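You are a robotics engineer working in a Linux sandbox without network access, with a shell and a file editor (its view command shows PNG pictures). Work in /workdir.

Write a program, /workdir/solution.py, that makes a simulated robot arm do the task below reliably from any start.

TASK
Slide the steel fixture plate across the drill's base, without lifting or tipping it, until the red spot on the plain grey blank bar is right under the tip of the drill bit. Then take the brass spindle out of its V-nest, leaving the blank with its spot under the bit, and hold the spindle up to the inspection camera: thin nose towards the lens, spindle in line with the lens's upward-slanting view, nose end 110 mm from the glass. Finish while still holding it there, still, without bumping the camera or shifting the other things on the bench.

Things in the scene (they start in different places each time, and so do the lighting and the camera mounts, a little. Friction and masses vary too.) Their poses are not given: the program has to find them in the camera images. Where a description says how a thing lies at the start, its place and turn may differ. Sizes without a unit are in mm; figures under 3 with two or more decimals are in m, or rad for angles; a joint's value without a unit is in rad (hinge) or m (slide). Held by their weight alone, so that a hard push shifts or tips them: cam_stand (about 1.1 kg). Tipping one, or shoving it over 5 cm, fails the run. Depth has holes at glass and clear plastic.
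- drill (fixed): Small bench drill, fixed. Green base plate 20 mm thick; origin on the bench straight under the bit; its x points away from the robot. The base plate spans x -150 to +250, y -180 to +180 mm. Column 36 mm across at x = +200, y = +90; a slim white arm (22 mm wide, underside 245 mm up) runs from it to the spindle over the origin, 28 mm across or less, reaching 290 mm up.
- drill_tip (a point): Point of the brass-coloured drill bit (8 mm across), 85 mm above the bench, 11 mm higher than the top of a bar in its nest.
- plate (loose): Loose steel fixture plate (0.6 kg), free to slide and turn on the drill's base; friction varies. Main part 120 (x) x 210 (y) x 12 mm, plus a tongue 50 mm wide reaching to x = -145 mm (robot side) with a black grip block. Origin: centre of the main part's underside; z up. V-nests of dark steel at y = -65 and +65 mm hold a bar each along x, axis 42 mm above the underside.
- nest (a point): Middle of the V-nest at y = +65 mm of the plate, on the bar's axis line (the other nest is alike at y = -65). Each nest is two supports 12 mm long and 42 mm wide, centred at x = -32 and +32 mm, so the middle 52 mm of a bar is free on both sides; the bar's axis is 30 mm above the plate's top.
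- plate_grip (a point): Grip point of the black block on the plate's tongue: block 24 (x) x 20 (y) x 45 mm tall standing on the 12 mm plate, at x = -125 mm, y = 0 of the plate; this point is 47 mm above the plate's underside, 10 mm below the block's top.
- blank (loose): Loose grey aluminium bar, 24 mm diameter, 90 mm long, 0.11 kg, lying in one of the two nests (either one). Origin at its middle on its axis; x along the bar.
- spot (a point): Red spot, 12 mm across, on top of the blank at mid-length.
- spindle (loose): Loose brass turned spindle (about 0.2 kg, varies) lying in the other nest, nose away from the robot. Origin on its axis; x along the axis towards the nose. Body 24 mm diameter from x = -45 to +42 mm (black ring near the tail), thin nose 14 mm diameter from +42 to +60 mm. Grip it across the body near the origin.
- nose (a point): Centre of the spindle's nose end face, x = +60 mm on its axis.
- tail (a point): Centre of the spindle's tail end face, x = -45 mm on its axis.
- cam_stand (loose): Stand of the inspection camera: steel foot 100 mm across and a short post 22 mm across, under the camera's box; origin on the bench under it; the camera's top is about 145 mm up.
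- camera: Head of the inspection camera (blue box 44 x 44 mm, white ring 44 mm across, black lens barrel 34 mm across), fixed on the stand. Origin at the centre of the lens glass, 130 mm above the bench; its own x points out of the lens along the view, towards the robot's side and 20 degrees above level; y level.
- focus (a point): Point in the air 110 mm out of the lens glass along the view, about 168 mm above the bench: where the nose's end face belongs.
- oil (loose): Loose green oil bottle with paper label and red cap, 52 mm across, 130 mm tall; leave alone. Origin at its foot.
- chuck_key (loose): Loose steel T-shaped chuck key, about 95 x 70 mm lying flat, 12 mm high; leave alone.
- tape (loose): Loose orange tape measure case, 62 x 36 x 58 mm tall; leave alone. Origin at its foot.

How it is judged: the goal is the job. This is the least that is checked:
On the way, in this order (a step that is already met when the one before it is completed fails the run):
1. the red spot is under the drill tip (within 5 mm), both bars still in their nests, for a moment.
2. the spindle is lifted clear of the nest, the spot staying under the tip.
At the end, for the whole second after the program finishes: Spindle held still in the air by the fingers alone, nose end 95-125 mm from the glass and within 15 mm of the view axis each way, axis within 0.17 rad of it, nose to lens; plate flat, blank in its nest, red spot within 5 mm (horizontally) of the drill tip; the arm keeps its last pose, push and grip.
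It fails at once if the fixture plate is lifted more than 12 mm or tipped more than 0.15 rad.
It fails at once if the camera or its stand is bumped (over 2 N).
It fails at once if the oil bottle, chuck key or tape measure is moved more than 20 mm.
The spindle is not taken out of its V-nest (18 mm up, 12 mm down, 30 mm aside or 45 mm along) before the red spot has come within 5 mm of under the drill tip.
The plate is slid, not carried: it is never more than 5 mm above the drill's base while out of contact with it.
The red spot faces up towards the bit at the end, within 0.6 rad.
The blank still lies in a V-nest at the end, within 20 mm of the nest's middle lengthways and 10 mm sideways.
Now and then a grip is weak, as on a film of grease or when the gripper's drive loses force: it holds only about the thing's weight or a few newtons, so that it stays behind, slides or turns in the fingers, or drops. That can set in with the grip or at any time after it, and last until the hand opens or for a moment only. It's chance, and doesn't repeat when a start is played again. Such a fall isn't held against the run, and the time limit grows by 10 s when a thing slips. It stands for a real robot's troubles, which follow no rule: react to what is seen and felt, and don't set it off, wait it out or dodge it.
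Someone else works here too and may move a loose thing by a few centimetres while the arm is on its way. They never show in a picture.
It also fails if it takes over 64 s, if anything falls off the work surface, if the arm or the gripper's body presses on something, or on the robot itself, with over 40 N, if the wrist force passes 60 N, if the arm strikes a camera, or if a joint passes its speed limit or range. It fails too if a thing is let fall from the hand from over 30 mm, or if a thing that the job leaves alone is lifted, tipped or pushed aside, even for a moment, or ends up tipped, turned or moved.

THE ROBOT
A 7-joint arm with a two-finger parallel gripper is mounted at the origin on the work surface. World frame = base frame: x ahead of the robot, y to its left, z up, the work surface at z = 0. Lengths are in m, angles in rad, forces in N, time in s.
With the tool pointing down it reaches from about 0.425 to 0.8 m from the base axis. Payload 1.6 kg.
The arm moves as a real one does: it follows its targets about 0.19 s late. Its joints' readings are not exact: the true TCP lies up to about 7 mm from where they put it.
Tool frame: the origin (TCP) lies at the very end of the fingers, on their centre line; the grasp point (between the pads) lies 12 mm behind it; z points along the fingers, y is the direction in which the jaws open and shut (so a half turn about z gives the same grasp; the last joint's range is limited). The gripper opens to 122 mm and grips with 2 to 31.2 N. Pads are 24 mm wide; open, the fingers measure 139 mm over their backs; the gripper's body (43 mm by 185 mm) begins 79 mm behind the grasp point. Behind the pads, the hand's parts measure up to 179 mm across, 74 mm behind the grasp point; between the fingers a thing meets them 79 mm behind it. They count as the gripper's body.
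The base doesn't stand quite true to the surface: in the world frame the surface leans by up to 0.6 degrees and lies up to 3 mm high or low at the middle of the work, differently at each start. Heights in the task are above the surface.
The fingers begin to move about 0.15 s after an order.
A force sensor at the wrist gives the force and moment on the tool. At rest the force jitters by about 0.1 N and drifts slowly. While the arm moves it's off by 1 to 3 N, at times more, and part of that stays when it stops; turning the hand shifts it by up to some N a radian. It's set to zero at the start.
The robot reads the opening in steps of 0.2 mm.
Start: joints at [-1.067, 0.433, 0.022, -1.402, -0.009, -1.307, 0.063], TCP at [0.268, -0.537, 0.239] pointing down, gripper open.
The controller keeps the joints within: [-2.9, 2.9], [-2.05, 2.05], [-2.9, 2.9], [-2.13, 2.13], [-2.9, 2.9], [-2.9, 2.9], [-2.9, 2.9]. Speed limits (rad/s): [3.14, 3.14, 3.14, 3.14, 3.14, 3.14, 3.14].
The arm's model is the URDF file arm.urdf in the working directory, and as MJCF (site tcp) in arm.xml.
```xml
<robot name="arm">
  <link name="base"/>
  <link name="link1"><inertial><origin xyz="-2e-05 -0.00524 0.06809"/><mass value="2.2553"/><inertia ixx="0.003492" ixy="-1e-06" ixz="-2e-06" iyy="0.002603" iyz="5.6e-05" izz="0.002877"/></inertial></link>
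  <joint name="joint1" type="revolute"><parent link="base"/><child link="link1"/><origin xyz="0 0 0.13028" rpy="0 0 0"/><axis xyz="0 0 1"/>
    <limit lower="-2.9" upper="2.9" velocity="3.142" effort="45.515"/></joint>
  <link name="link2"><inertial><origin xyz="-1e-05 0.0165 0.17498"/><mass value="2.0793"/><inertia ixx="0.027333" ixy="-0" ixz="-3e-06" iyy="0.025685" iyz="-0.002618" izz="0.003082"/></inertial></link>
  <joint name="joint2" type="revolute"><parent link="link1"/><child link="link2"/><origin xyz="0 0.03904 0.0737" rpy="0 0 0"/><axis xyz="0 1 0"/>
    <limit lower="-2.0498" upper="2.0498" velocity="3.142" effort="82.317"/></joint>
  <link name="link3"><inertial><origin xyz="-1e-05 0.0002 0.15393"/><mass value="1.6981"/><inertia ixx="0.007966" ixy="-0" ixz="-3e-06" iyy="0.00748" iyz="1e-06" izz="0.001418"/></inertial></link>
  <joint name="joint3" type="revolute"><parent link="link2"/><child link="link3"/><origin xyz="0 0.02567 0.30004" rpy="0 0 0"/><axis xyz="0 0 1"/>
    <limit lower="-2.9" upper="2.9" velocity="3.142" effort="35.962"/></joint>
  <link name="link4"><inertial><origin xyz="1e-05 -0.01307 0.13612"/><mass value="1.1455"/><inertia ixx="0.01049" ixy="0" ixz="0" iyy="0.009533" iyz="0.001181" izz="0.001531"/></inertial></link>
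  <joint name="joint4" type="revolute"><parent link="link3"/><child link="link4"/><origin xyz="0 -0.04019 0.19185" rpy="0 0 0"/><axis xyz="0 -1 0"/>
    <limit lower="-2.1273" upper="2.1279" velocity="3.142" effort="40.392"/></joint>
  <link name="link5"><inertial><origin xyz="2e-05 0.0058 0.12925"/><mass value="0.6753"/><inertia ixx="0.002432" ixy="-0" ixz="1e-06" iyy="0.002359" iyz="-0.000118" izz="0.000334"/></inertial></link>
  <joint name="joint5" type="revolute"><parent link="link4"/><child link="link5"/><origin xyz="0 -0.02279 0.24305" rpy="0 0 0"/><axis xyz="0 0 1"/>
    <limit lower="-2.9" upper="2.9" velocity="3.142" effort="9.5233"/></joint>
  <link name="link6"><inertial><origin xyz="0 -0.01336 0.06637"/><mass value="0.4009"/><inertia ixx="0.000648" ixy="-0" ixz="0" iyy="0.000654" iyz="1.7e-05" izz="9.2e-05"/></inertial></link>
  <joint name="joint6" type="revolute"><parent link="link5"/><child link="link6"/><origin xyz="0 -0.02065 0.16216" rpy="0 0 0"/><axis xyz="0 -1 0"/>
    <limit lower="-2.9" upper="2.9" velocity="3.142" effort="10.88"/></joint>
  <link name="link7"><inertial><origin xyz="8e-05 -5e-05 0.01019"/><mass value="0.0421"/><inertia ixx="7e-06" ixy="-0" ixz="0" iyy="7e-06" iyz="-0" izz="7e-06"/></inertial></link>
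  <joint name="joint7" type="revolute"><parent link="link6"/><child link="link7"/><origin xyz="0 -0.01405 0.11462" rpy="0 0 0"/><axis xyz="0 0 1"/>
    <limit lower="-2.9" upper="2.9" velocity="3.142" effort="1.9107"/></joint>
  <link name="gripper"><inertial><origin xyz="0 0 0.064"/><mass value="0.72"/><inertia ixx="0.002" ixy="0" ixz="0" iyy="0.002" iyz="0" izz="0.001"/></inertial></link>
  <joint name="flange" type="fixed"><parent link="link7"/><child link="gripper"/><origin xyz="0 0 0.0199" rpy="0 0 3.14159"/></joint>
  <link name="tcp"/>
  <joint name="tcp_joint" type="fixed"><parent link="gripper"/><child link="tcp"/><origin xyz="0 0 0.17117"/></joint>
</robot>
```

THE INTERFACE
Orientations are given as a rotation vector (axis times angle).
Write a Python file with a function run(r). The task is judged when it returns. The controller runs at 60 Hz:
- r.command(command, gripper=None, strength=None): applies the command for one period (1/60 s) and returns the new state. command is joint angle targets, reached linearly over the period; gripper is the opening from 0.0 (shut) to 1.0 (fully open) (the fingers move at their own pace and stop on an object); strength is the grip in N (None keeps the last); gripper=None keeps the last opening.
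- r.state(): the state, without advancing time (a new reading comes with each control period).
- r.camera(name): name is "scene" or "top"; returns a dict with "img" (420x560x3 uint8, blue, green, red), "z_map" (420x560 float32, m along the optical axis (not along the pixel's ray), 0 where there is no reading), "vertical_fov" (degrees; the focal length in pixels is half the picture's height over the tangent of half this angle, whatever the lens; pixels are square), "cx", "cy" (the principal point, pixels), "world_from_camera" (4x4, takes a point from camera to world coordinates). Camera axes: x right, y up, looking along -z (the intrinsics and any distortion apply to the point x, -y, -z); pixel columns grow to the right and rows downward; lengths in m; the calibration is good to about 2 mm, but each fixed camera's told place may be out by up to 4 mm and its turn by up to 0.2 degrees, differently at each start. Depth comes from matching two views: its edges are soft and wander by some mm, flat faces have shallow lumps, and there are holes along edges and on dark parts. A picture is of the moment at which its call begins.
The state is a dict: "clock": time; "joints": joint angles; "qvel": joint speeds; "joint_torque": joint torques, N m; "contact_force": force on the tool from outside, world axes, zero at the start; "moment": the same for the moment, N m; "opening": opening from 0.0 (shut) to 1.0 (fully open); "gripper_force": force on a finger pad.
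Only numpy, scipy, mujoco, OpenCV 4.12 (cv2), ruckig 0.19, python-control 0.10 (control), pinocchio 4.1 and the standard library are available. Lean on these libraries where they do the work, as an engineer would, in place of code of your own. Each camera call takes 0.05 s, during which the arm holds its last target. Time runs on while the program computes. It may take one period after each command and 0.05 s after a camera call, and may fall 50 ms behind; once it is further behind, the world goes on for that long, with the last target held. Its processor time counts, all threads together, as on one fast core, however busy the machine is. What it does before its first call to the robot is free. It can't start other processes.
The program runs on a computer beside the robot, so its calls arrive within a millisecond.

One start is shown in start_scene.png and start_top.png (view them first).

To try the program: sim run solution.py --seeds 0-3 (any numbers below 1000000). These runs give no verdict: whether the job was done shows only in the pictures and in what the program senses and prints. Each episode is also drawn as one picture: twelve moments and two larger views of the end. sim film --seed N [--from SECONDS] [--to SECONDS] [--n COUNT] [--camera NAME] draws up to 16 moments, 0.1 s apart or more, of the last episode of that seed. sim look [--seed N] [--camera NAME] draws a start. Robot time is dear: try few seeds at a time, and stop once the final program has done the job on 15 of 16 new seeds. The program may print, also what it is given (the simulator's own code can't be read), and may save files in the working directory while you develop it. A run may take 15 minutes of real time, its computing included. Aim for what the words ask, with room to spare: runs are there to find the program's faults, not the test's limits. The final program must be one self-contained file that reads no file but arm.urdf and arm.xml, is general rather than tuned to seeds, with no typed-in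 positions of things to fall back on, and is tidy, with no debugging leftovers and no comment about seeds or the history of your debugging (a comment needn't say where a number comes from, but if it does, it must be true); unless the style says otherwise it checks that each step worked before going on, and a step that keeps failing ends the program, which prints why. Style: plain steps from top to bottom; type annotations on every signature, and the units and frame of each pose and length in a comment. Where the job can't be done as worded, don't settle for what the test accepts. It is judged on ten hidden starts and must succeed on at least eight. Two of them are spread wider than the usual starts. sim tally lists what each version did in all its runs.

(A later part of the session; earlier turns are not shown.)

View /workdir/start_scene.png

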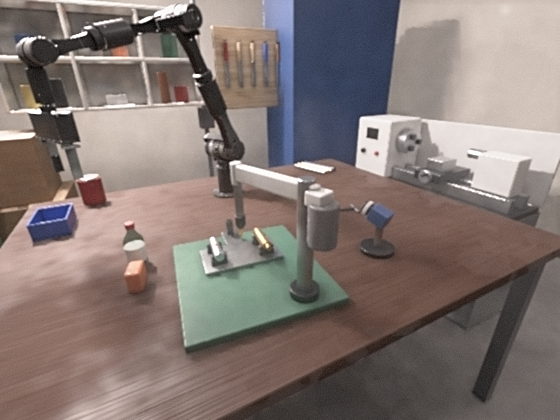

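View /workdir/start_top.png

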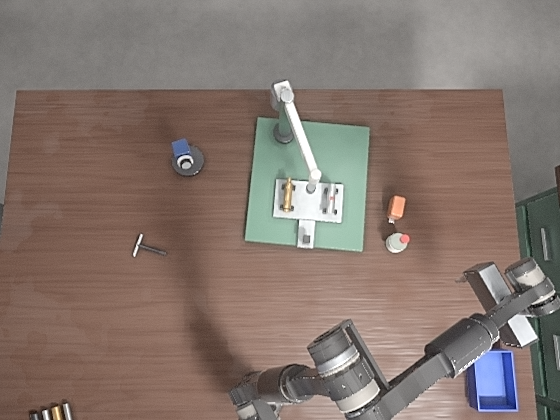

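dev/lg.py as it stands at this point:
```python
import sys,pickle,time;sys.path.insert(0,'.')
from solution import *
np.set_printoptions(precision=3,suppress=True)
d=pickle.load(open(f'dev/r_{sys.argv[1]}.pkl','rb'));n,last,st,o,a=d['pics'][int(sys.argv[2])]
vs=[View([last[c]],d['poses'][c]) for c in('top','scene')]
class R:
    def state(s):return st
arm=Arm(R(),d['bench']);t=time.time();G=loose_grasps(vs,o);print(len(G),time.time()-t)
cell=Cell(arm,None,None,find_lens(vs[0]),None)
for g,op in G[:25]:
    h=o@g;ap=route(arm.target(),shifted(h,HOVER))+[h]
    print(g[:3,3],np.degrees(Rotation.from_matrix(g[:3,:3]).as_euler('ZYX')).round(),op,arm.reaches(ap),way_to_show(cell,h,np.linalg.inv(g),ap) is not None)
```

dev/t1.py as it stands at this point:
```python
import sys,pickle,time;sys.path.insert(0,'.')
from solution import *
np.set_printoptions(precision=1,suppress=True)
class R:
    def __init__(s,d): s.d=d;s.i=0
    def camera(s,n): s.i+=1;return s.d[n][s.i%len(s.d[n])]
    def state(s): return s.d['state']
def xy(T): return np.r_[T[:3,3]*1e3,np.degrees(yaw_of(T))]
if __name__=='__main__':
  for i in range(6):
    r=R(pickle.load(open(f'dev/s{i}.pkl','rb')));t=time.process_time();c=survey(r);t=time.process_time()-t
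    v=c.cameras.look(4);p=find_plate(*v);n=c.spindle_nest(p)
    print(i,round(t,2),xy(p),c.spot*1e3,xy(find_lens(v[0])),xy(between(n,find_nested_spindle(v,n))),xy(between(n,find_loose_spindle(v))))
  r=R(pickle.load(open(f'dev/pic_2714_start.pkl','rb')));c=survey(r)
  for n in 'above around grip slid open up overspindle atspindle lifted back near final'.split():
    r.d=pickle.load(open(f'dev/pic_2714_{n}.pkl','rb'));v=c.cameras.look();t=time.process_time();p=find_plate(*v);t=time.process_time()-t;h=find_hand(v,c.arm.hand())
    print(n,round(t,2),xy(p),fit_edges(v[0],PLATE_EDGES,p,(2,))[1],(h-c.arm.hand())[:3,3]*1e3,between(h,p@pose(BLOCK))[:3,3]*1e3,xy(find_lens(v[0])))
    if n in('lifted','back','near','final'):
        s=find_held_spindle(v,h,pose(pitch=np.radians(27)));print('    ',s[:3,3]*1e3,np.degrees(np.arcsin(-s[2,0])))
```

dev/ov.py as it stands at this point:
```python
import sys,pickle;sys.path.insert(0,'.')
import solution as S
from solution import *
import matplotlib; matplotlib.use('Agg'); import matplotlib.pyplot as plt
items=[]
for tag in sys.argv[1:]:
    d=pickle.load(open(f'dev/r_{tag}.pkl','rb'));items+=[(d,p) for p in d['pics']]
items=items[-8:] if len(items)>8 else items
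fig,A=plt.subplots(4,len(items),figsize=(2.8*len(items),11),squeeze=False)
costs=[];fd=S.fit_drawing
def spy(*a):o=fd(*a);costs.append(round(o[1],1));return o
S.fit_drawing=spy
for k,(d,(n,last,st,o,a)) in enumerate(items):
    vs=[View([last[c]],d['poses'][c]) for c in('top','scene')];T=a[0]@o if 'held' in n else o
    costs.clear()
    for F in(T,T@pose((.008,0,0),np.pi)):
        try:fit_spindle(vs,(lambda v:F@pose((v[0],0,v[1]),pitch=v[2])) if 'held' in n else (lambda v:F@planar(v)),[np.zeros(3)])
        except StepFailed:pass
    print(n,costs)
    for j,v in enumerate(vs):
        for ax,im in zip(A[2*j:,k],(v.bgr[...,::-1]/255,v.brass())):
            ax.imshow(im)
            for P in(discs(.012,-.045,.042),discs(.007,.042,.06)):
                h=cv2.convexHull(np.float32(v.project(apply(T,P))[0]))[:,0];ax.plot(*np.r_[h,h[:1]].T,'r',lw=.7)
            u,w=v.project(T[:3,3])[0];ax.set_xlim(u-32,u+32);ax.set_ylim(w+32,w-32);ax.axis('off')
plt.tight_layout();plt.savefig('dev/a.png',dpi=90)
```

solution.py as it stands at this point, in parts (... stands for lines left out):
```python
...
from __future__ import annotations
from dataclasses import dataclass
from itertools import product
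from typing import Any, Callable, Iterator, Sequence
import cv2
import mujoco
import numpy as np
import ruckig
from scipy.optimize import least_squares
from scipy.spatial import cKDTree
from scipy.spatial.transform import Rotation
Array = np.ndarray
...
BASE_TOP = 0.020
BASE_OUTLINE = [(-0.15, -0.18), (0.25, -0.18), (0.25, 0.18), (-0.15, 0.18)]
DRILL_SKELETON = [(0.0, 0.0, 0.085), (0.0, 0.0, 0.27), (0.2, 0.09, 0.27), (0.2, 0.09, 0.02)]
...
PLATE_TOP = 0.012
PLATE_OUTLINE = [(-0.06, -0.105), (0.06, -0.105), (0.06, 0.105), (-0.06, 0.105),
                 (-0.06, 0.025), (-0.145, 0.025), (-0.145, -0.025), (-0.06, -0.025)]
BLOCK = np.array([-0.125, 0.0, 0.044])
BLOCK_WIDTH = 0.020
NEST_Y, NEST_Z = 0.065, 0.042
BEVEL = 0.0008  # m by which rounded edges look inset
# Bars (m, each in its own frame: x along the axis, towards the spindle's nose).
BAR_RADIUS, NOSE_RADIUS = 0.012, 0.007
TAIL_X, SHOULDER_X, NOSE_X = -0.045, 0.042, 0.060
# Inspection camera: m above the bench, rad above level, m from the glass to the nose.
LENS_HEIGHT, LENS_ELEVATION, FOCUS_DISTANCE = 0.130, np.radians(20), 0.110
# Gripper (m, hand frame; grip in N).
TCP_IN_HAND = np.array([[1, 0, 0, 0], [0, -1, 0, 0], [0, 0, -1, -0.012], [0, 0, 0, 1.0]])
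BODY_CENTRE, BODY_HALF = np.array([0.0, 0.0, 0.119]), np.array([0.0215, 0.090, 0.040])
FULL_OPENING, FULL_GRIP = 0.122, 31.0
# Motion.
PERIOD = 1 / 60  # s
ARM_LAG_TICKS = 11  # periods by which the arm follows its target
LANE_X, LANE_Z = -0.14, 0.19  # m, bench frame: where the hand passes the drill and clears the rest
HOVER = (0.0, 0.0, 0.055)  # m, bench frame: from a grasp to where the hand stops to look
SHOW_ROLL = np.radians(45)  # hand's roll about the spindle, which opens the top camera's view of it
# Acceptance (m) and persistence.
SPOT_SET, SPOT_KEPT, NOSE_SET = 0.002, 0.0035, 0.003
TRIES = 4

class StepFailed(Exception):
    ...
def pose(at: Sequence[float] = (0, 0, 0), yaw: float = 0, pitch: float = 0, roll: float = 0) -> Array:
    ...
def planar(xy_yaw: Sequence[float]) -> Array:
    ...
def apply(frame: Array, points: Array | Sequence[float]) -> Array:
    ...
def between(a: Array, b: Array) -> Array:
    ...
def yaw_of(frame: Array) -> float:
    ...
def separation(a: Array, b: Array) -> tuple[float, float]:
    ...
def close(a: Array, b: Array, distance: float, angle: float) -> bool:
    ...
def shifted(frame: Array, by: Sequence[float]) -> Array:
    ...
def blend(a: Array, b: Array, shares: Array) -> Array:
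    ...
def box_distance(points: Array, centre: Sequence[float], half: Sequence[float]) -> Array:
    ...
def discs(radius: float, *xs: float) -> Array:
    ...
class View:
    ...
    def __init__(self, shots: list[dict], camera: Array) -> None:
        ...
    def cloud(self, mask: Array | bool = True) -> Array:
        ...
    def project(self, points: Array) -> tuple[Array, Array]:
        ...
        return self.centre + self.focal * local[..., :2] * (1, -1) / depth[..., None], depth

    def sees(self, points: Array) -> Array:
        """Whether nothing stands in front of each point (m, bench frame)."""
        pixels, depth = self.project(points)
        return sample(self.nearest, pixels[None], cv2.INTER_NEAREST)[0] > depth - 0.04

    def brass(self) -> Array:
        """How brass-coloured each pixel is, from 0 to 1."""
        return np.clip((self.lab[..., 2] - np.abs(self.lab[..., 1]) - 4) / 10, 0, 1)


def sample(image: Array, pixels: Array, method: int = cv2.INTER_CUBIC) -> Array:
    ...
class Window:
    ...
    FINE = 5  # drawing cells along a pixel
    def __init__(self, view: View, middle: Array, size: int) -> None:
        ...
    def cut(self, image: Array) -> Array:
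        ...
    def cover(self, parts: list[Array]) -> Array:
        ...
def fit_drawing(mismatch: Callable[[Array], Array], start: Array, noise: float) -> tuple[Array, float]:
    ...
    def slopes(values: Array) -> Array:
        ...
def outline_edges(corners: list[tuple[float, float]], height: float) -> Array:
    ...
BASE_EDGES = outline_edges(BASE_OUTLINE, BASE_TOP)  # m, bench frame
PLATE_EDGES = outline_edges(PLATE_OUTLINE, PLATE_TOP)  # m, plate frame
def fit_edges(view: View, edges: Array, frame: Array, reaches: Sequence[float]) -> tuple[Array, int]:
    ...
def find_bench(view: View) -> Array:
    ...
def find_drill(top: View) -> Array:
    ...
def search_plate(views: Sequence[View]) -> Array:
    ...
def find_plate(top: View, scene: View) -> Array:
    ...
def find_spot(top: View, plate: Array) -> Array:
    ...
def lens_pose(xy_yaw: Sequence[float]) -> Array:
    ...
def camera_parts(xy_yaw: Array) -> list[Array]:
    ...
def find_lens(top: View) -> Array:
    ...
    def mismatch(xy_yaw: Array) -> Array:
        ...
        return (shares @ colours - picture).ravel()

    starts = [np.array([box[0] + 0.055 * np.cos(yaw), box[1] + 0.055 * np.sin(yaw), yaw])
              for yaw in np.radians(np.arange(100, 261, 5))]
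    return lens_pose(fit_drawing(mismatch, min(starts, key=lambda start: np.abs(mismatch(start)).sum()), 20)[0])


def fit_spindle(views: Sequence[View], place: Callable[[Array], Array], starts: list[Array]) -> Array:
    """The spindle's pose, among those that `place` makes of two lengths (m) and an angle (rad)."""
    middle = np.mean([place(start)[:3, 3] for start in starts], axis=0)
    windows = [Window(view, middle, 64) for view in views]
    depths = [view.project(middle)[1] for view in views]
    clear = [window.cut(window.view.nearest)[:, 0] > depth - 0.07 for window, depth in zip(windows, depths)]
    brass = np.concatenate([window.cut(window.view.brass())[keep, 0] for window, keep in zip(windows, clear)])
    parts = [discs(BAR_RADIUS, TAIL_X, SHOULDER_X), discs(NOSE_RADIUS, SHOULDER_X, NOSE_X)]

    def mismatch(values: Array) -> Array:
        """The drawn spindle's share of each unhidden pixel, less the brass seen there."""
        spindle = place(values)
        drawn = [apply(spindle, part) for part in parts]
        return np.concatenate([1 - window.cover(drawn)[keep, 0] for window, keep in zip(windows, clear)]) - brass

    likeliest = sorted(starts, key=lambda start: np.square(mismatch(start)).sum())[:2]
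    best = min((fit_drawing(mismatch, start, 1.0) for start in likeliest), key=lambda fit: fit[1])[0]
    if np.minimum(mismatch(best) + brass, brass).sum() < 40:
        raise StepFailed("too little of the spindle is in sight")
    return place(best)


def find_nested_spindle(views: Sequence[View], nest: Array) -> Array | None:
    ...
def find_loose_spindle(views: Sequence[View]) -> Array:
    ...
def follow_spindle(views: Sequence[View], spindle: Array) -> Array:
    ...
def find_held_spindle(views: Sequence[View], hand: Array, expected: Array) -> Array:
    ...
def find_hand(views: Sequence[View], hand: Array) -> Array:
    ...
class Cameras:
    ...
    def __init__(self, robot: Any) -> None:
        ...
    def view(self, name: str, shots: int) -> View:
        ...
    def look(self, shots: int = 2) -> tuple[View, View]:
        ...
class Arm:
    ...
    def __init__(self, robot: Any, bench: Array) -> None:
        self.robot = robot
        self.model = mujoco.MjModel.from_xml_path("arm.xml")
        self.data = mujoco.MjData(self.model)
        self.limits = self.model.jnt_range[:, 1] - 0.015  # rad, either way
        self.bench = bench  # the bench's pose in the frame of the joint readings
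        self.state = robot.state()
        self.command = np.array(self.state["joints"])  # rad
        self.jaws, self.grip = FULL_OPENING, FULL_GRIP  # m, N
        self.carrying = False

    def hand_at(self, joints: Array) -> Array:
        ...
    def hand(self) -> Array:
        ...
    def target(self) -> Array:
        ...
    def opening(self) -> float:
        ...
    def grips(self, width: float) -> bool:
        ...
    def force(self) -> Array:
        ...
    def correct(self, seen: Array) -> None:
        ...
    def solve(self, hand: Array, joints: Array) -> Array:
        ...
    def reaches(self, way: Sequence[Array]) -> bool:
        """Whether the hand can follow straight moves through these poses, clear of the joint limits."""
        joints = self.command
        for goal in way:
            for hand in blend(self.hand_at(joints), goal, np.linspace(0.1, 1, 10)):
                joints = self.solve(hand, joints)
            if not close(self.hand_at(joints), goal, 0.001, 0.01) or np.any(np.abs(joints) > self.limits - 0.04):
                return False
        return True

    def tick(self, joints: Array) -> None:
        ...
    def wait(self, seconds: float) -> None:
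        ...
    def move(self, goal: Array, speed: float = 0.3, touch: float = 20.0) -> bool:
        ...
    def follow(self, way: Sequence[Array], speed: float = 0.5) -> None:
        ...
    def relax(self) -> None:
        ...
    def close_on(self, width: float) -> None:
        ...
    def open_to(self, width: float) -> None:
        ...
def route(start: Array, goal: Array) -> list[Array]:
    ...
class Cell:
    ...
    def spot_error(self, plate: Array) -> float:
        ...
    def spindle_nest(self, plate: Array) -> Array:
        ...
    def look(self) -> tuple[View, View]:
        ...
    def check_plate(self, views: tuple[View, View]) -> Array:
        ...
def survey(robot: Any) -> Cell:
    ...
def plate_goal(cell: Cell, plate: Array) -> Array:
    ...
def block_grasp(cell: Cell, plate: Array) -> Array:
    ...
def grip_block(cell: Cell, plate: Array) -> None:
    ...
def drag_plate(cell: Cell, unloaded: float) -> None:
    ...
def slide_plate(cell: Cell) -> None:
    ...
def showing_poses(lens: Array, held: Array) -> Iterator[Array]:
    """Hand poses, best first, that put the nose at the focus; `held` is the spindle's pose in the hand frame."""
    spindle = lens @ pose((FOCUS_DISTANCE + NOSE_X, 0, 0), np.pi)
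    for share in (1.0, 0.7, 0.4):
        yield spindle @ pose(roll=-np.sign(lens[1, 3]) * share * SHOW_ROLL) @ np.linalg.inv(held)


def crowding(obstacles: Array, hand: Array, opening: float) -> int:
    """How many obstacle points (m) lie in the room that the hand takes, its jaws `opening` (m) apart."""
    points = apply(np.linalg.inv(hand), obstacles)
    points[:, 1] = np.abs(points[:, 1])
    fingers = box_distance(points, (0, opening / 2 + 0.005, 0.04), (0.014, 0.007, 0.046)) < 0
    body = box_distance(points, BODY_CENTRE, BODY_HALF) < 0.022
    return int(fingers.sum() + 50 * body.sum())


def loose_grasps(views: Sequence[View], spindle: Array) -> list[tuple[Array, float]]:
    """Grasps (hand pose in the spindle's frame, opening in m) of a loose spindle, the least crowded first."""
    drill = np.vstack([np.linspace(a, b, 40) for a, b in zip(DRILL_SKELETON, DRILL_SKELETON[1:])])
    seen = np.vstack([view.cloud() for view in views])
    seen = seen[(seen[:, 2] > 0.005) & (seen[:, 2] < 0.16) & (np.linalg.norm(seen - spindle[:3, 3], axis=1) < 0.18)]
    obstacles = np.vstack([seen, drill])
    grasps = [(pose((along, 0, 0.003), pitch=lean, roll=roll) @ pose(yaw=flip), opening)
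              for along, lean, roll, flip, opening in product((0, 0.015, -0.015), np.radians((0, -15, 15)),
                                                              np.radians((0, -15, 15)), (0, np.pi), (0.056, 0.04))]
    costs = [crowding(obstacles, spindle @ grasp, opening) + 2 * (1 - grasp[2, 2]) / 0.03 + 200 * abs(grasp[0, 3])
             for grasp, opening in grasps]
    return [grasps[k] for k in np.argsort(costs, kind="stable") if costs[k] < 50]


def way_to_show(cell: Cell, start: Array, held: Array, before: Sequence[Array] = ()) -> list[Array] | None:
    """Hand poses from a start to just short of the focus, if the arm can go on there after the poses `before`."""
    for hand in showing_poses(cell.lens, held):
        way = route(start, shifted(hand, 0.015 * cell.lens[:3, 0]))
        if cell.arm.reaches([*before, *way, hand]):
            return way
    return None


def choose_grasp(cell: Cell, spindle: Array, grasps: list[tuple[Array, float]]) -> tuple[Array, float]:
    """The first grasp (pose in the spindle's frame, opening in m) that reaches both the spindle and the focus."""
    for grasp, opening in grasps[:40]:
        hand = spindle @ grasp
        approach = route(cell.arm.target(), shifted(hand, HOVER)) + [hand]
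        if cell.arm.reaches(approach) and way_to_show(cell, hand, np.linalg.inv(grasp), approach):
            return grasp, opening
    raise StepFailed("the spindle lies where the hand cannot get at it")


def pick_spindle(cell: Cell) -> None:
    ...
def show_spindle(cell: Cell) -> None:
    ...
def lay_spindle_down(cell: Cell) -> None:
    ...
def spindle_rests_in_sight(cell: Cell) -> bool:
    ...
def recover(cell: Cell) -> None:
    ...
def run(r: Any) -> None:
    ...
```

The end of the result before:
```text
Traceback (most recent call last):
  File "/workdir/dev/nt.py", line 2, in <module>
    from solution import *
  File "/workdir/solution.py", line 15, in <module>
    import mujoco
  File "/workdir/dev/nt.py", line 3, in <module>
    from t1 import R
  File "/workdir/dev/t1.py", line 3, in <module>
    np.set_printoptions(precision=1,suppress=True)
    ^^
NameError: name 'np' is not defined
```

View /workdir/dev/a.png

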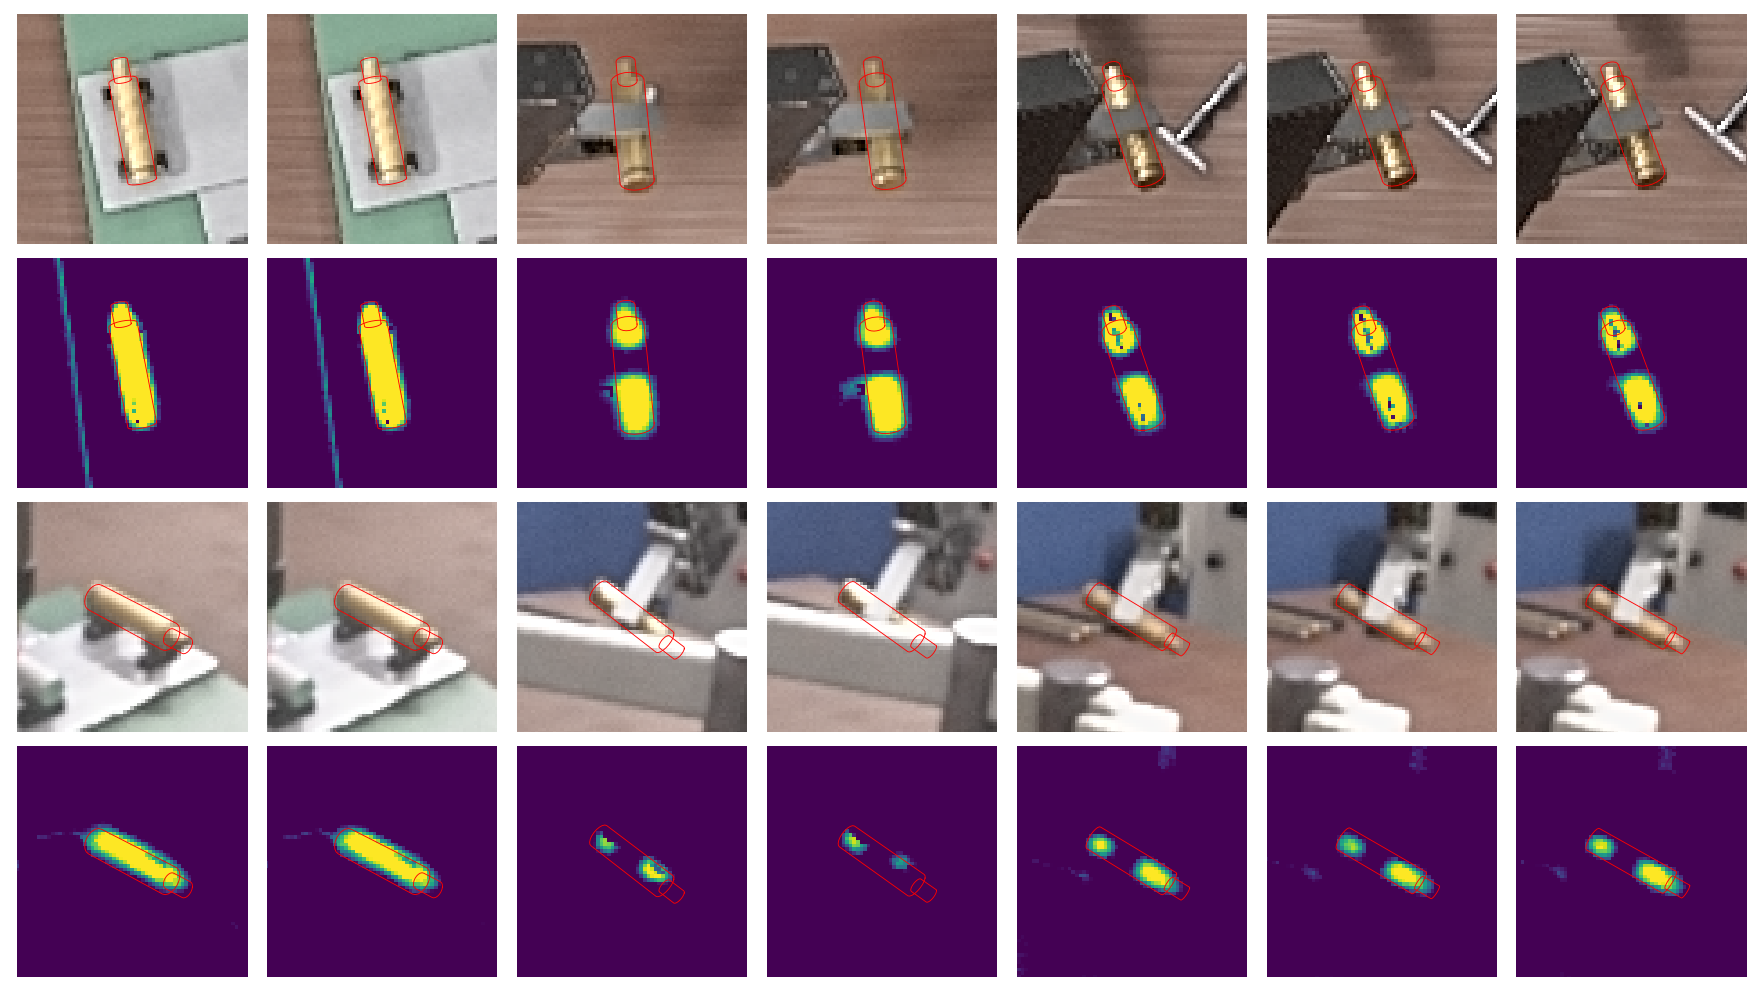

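```bash
cd /workdir; mv dev/nt.py dev/nose.py; rm -rf dev/__pycache__; python dev/nose.py
```

View /workdir/dev/a.png

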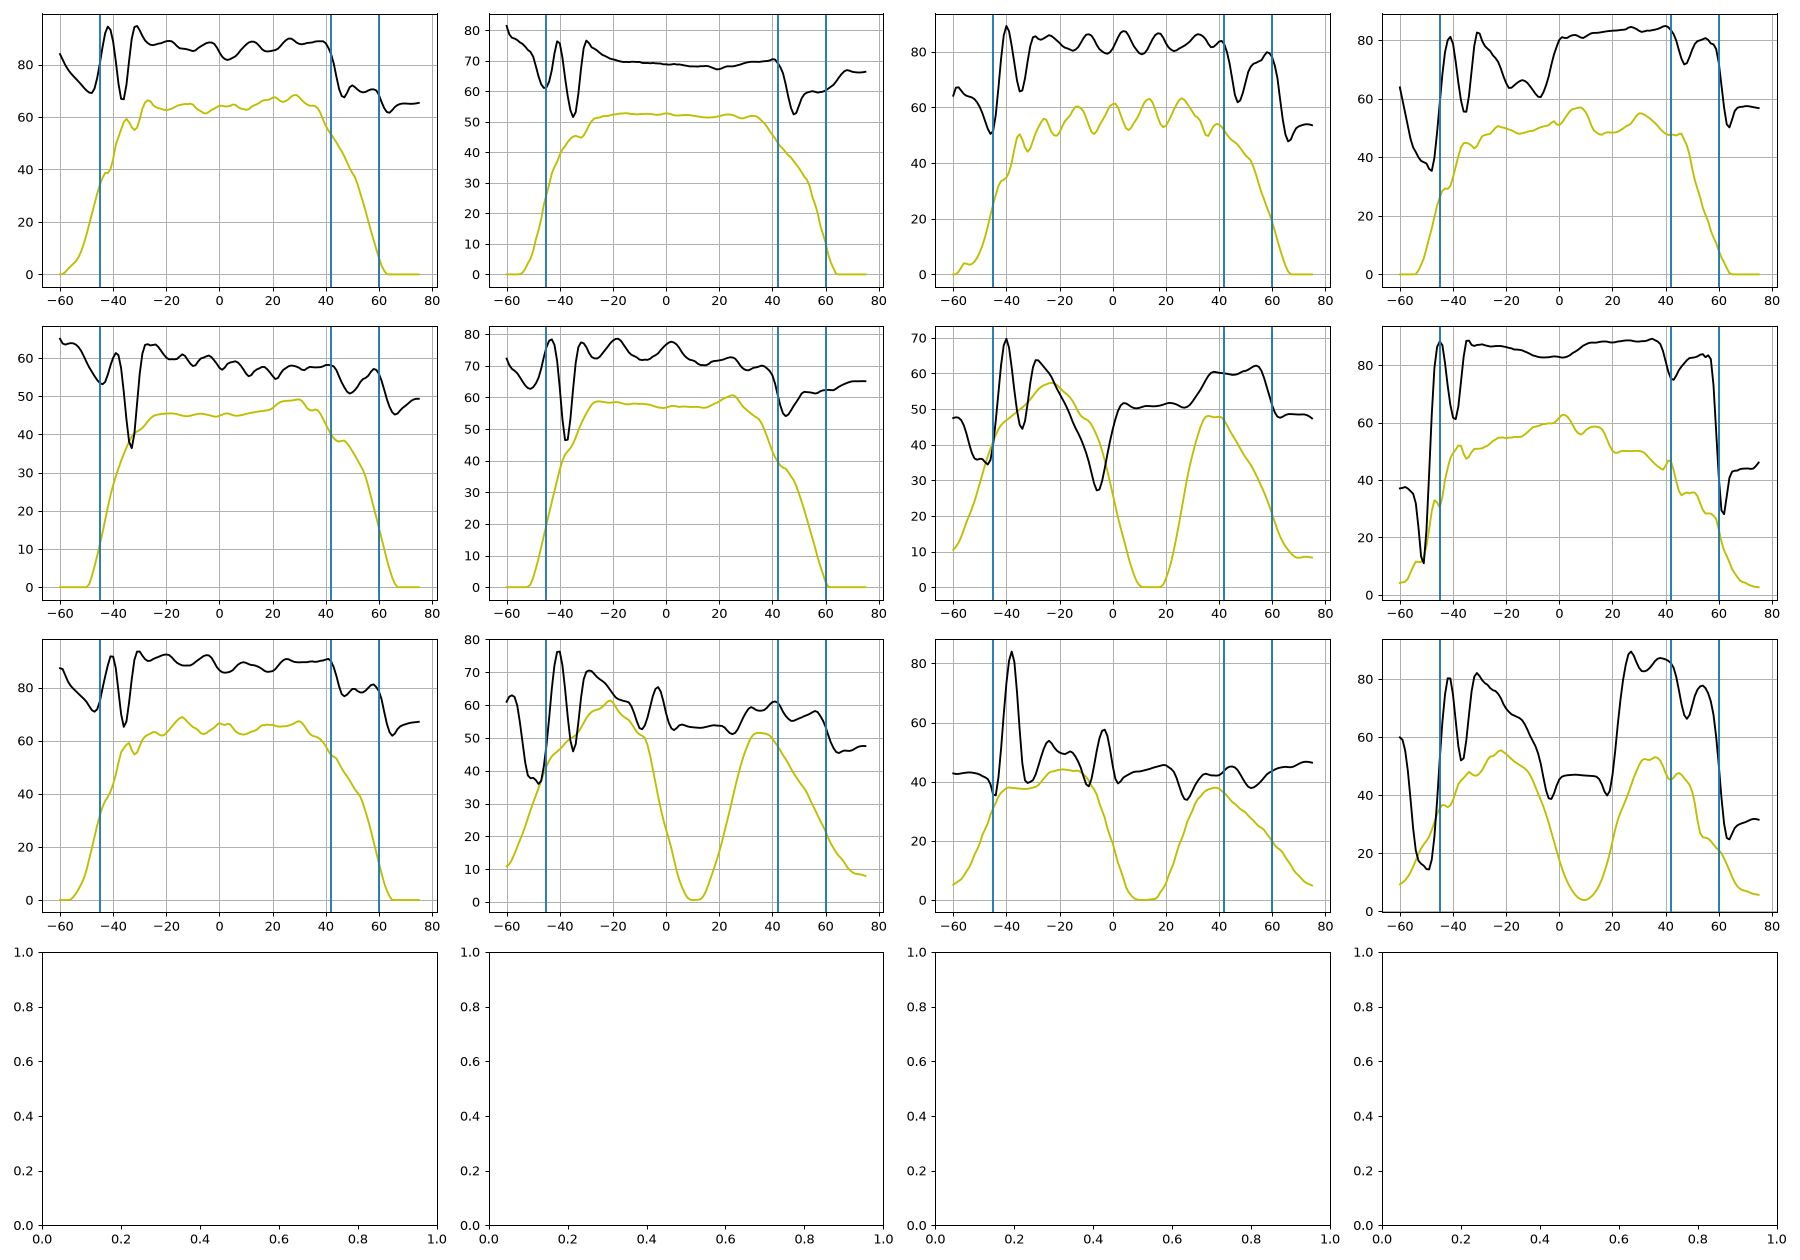

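```bash
cd /workdir; python - <<'E'
s=open('solution.py').read()
def rep(a,b):
    global s
    assert s.count(a)==1,a;s=s.replace(a,b)
def between_(a,b,new):
    global s
    i=s.index(a);j=s.index(b,i) if b else len(s);s=s[:i]+new+s[j:]
rep("def fit_spindle(",'''def ring_darkness(top: View, spindle: Array) -> float:
    """The dip in lightness where the black ring would be for this pose, which tells the tail from the nose."""
    x, y = np.meshgrid(RING_X + 0.001 * np.arange(-10, 11), 0.001 * np.arange(-6, 7))  # m, spindle frame
    across = np.cross(top.camera[:3, 3] - spindle[:3, 3], spindle[:3, 0])
    points = spindle[:3, 3] + x[..., None] * spindle[:3, 0] + y[..., None] * across / np.linalg.norm(across)
    light = sample(top.lab, top.project(points)[0])[..., 0].mean(axis=0)
    return float(np.max(np.minimum(light[:-10], light[10:]) - light[5:-5]))


def fit_spindle(''')
rep("TAIL_X, SHOULDER_X, NOSE_X = -0.045, 0.042, 0.060","TAIL_X, RING_X, SHOULDER_X, NOSE_X = -0.045, -0.036, 0.042, 0.060")
rep("    best = min((fit_drawing(mismatch, start, 1.0) for start in likeliest), key=lambda fit: fit[1])[0]\n","    fits = [fit_drawing(mismatch, start, 1.0) for start in likeliest]\n    best = min(fits, key=lambda fit: fit[1] - 0.3 * ring_darkness(views[0], place(fit[0])))[0]\n")
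rep("LANE_X, LANE_Z = -0.14, 0.19","LANE_X, LANE_Z = -0.125, 0.19")
rep("[:, 1] - 0.015  # rad","[:, 1] - 0.03  # rad");rep("self.limits - 0.04","self.limits - 0.015")
rep("grasps[:40]","grasps")
rep("    def brass(self)",'''    def solid(self) -> Array:
        """The pixels away from steps in depth, where readings float between near and far."""
        return cv2.dilate(np.nan_to_num(self.depth, nan=0.0), np.ones((5, 5))) - self.nearest < 0.06

    def brass(self)''')
between_('def crowding','def way_to_show','''def crowding(obstacles: Array, hand: Array, opening: float) -> int:
    """How many obstacle points (m) lie in the room that the hand takes, its jaws `opening` (m) apart."""
    points = apply(np.linalg.inv(hand), obstacles)
    points[:, 1] = np.abs(points[:, 1])
    fingers = box_distance(points, (0, opening / 2 + 0.004, 0.04), (0.014, 0.006, 0.048)) < 0
    body = box_distance(points, BODY_CENTRE, BODY_HALF) < 0.022
    return int(fingers.sum() + 10 * body.sum())


def loose_grasps(views: Sequence[View], spindle: Array) -> list[tuple[Array, float]]:
    """Grasps (hand pose in the spindle's frame, opening in m) of a loose spindle, the best first."""
    drill = np.vstack([np.linspace(a, b, 150) for a, b in zip(DRILL_SKELETON, DRILL_SKELETON[1:])])
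    seen = np.vstack([view.cloud(view.solid()) for view in views])
    seen = seen[(seen[:, 2] > 0.007) & (seen[:, 2] < 0.155) & (np.linalg.norm(seen - spindle[:3, 3], axis=1) < 0.18)]
    obstacles = np.vstack([seen, drill])
    ranked = []
    for along, lean, roll, opening in product((0, 0.015, -0.015, 0.025, -0.025), np.radians((0, -12, 12, -25, 25)),
                                              np.radians((0, -12, 12)), (0.056, 0.04)):
        tips = apply(pose(pitch=lean, roll=roll), list(product((-0.012, 0.012), (-opening / 2, opening / 2), (-0.012,))))
        grasp = pose((along, 0, 0.003 - BAR_RADIUS - tips[:, 2].min()), pitch=lean, roll=roll)
        crowd = crowding(obstacles, spindle @ grasp, opening)
        if crowd < 30:
            cost = crowd + 300 * abs(along) + 8 * abs(lean) + 20 * abs(roll)
            ranked += [(cost, grasp @ pose(yaw=flip), opening) for flip in (0, np.pi)]
    return [(grasp, opening) for _, grasp, opening in sorted(ranked, key=lambda entry: entry[0])]


''')
open('solution.py','w').write(s)
E
python dev/lg.py 5796 2 | head -12; python dev/t1.py 2>&1 | head -6
cat > dev/inj.txt <<'E'
def _drop_at(delay):
    st={'done':False,'n':0}
    def arm_(p,a):
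        if st['done']:return
        st['done']=True;t0=p.state()['clock']
        def hook(g,s):
            if p.state()['clock']-t0>delay and st['n']<14: st['n']+=1;return .27,s
            return g,s
        p.hook=hook
    return arm_
E
(cat solution.py dev/wrap.txt dev/inj.txt; echo "INJECT['show_spindle']=_drop_at(2.2)") > dev/w.py; sim run dev/w.py --seeds 2,3
(cat solution.py dev/wrap.txt dev/inj.txt; echo "INJECT['show_spindle']=_drop_at(3.6)") > dev/w.py; sim run dev/w.py --seeds 4
```

```text
194 0.1133413314819336
[-0.015  0.     0.003] [0. 0. 0.] 0.056 False False
[-0.015  0.     0.003] [180.   0.   0.] 0.056 False False
[-0.015  0.     0.003] [0. 0. 0.] 0.04 False False
[-0.015  0.     0.003] [180.   0.   0.] 0.04 False False
[0.    0.    0.005] [  0. -12.   0.] 0.04 False False
[0.    0.    0.005] [180.  12.   0.] 0.04 False False
[0.    0.    0.011] [  0. -12. -12.] 0.056 False False
[0.    0.    0.011] [180.  12.  12.] 0.056 False False
[-0.015  0.     0.005] [  0. -12.   0.] 0.056 False False
[-0.015  0.     0.005] [180.  12.   0.] 0.056 False False
[-0.015  0.     0.005] [  0. -12.   0.] 0.04 False False
0 1.3 [11.9 22.9 20.   3.9] [  0.3 -65.   54. ] [  63.9  367.7  130.  -173.7] [-2.8  0.   0.   0. ] [-1.2  0.9 -1.  -1.2]
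1 1.21 [-10.5  -4.5  20.   -1.5] [  0.2 -65.   54. ] [  61.7  361.4  130.  -167.1] [-0.4  0.   0.  -0. ] [ 0.9 -0.3 -0.7 -1.4]
2 1.21 [ 2.1 12.4 20.  -7.7] [ -1.6 -65.   54. ] [  14.7  344.   130.  -159.9] [-2.5  0.   0.   0. ] [-2.5  0.5 -0.2 -1.1]
3 1.19 [-20.4  -3.6  20.   -6. ] [-0. 65. 54.] [   5.5  502.7  130.  -155.7] [ 2.4  0.   0.  -0. ] [ 2.7  0.1 -0.4 -0.7]
4 1.2 [ 2.7 -6.7 20.  -5.6] [  2.9 -65.   54. ] [ -48.8  415.5  130.  -160.7] [-3.2  0.   0.   0. ] [-2.3 -0.6 -0.1 -0.3]
5 1.18 [-21.8  -6.7  20.   -7.8] [ -3.1 -65.   54. ] [  33.5  317.8  130.  -154.4] [-1.5  0.   0.  -0. ] [-0.2  0.3 -1.3 -1. ]
seed 2: ran (38.65 s, 4.37 s of it while the program computed)
  peaks (forces smoothed over 0.04 s; joint_speed as a share of its limit): {'wrist_N': 5.54, 'joint_speed': 0.37}
  printed:
    [0.0-1.0] survey (array([ 579.7, -105.2,    3.9,   -4. ,   -0.2,    0.4]), array([ -1.8, -65. ,  54. ]))
    [1.3-7.6] grip_block 
    [7.6-10.3] drag_plate 
    the spot is 0.8 mm from under the bit
    [11.1-19.0] pick_spindle 
    handling the spindle: the spindle slipped out of the fingers
    [22.9-23.0] find_loose_spindle [-144.1  196.1   12.     8.8    0.     0. ]
    [23.6-23.6] find_loose_spindle [-144.5  195.9   13.2    9.4    0.     0. ]
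    [21.7-23.6] recover 
    [24.3-24.3] find_loose_spindle [-144.4  196.1   12.     9.6    0.     0. ]
    [23.9-31.2] pick_spindle 
    [34.1-34.2] find_held_spindle [ 25.4  -0.    4.1   0.  -12.7  -0. ]
    [35.5-35.6] find_held_spindle [ 24.    0.    4.6  -0.  -12.5   0. ]
    [36.8-36.9] find_held_spindle [ 25.8   0.    4.5  -0.  -12.2  -0. ]
    the nose is 1.9 mm from the focus and the axis 0.010 rad off the view
    [31.2-37.1] show_spindle ('spot', 0.2, array([ 0.7,  0.7,  0. , -1.5, -0.5, -1.8,  0.5]), 'offset', array([ 8. , -5.3,  5.4]))
    done
    tag 5796
seed 3: ran (43.74 s, 5.17 s of it while the program computed)
  peaks (forces smoothed over 0.04 s; joint_speed as a share of its limit): {'wrist_N': 5.25, 'joint_speed': 0.53}; upsets: ['cam_stand was moved 25 mm at 39.7 s']
  printed:
    [0.0-1.1] survey (array([ 620.3, -164.6,    1.2,    1.9,   -0.6,    0. ]), array([ 0.1, 65. , 54. ]))
    [1.3-7.5] grip_block 
    [7.5-10.5] drag_plate 
    the spot is 0.2 mm from under the bit
    [11.4-19.3] pick_spindle 
    handling the spindle: the spindle slipped out of the fingers
    [23.2-23.3] find_loose_spindle [-243.9   92.6   12.   162.4    0.     0. ]
    [23.9-24.0] find_loose_spindle [-244.2   92.7   13.   162.4    0.     0. ]
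    [22.0-24.0] recover 
    [24.5-24.6] find_loose_spindle [-244.1   92.6   12.   162.4    0.     0. ]
    [24.2-34.3] pick_spindle 
    [40.4-40.5] find_held_spindle [ 17.8  -2.6 -12.2  -3.1  14.3 -12.4]
    [41.9-42.0] find_held_spindle [ 19.4  -2.7 -12.7  -2.9  13.5 -12.3]
    the nose is 2.9 mm from the focus and the axis 0.012 rad off the view
    [34.3-42.2] show_spindle ('spot', 1.1, array([ 0.9,  0.4,  0.1, -1.7, -0.5, -1.4,  0.4]), 'offset', array([ 7. , -7.1,  2. ]))
    done
    tag 6202
seed 2 drawn, picture: /workdir/pics/film_18_2.png
seed 3 drawn, picture: /workdir/pics/film_18_3.png
2 run
seed 4: ran (41.37 s, 4.25 s of it while the program computed)
  peaks (forces smoothed over 0.04 s; joint_speed as a share of its limit): {'wrist_N': 5.21, 'joint_speed': 0.47}
  printed:
    [0.0-1.0] survey (array([ 617.6, -161.1,   -1.1,   -8.2,    0.4,   -0.2]), array([  3., -65.,  54.]))
    [1.2-7.5] grip_block 
    [7.5-10.8] drag_plate 
    the spot is 0.6 mm from under the bit
    [11.7-19.7] pick_spindle 
    [23.4-23.5] find_held_spindle [-2.1 -0.   2.4 -0.  17.2  0. ]
    handling the spindle: the spindle slipped out of the fingers
    [25.4-25.5] find_loose_spindle [-153.2  191.7   12.    24.5    0.     0. ]
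    [26.1-26.2] find_loose_spindle [-153.4  191.6   12.    24.4    0.     0. ]
    [24.2-26.2] recover 
    [26.8-26.9] find_loose_spindle [-153.9  191.3   12.    24.3    0.     0. ]
    the grip is weak; gripping again
    [26.4-35.3] pick_spindle 
    [38.1-38.2] find_held_spindle [20.6  0.  -3.1 -0.   1.6 -0. ]
    [39.5-39.6] find_held_spindle [20.   0.  -2.  -0.   2.1  0. ]
    the nose is 0.5 mm from the focus and the axis 0.006 rad off the view
    [35.3-39.8] show_spindle ('spot', 1.5, array([ 0.8,  0.6,  0. , -1.5, -0.5, -1.7,  0.6]), 'offset', array([ 4.3, -5. , -1.9]))
    done
    tag 6176
seed 4 drawn, picture: /workdir/pics/film_19_4.png
1 run
```

View /workdir/pics/film_18_3.png

```bash
cd /workdir; python dev/ov.py 6176 6202
```

View /workdir/dev/a.png

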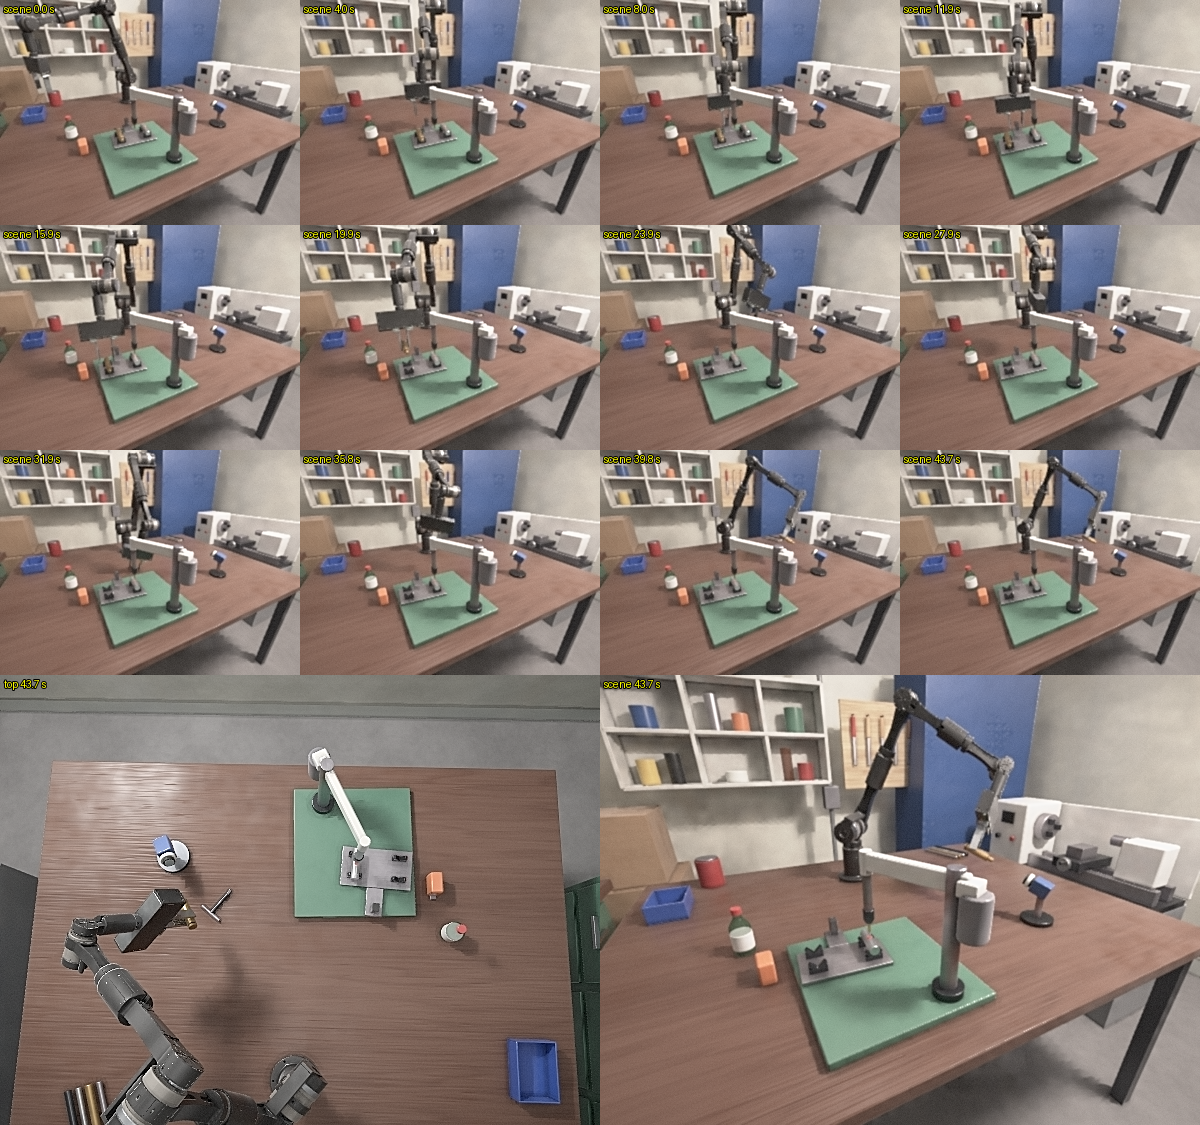

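```text
find_loose_spindle [25.7, 27.3]
find_held_spindle [85.6, 87.0]
find_held_spindle [86.3, 89.0]
find_loose_spindle [6.8, 8.6]
find_loose_spindle [6.4, 8.8]
find_loose_spindle [7.3, 9.4]
find_held_spindle [57.9, 57.5]
find_held_spindle [56.3, 56.0]
```

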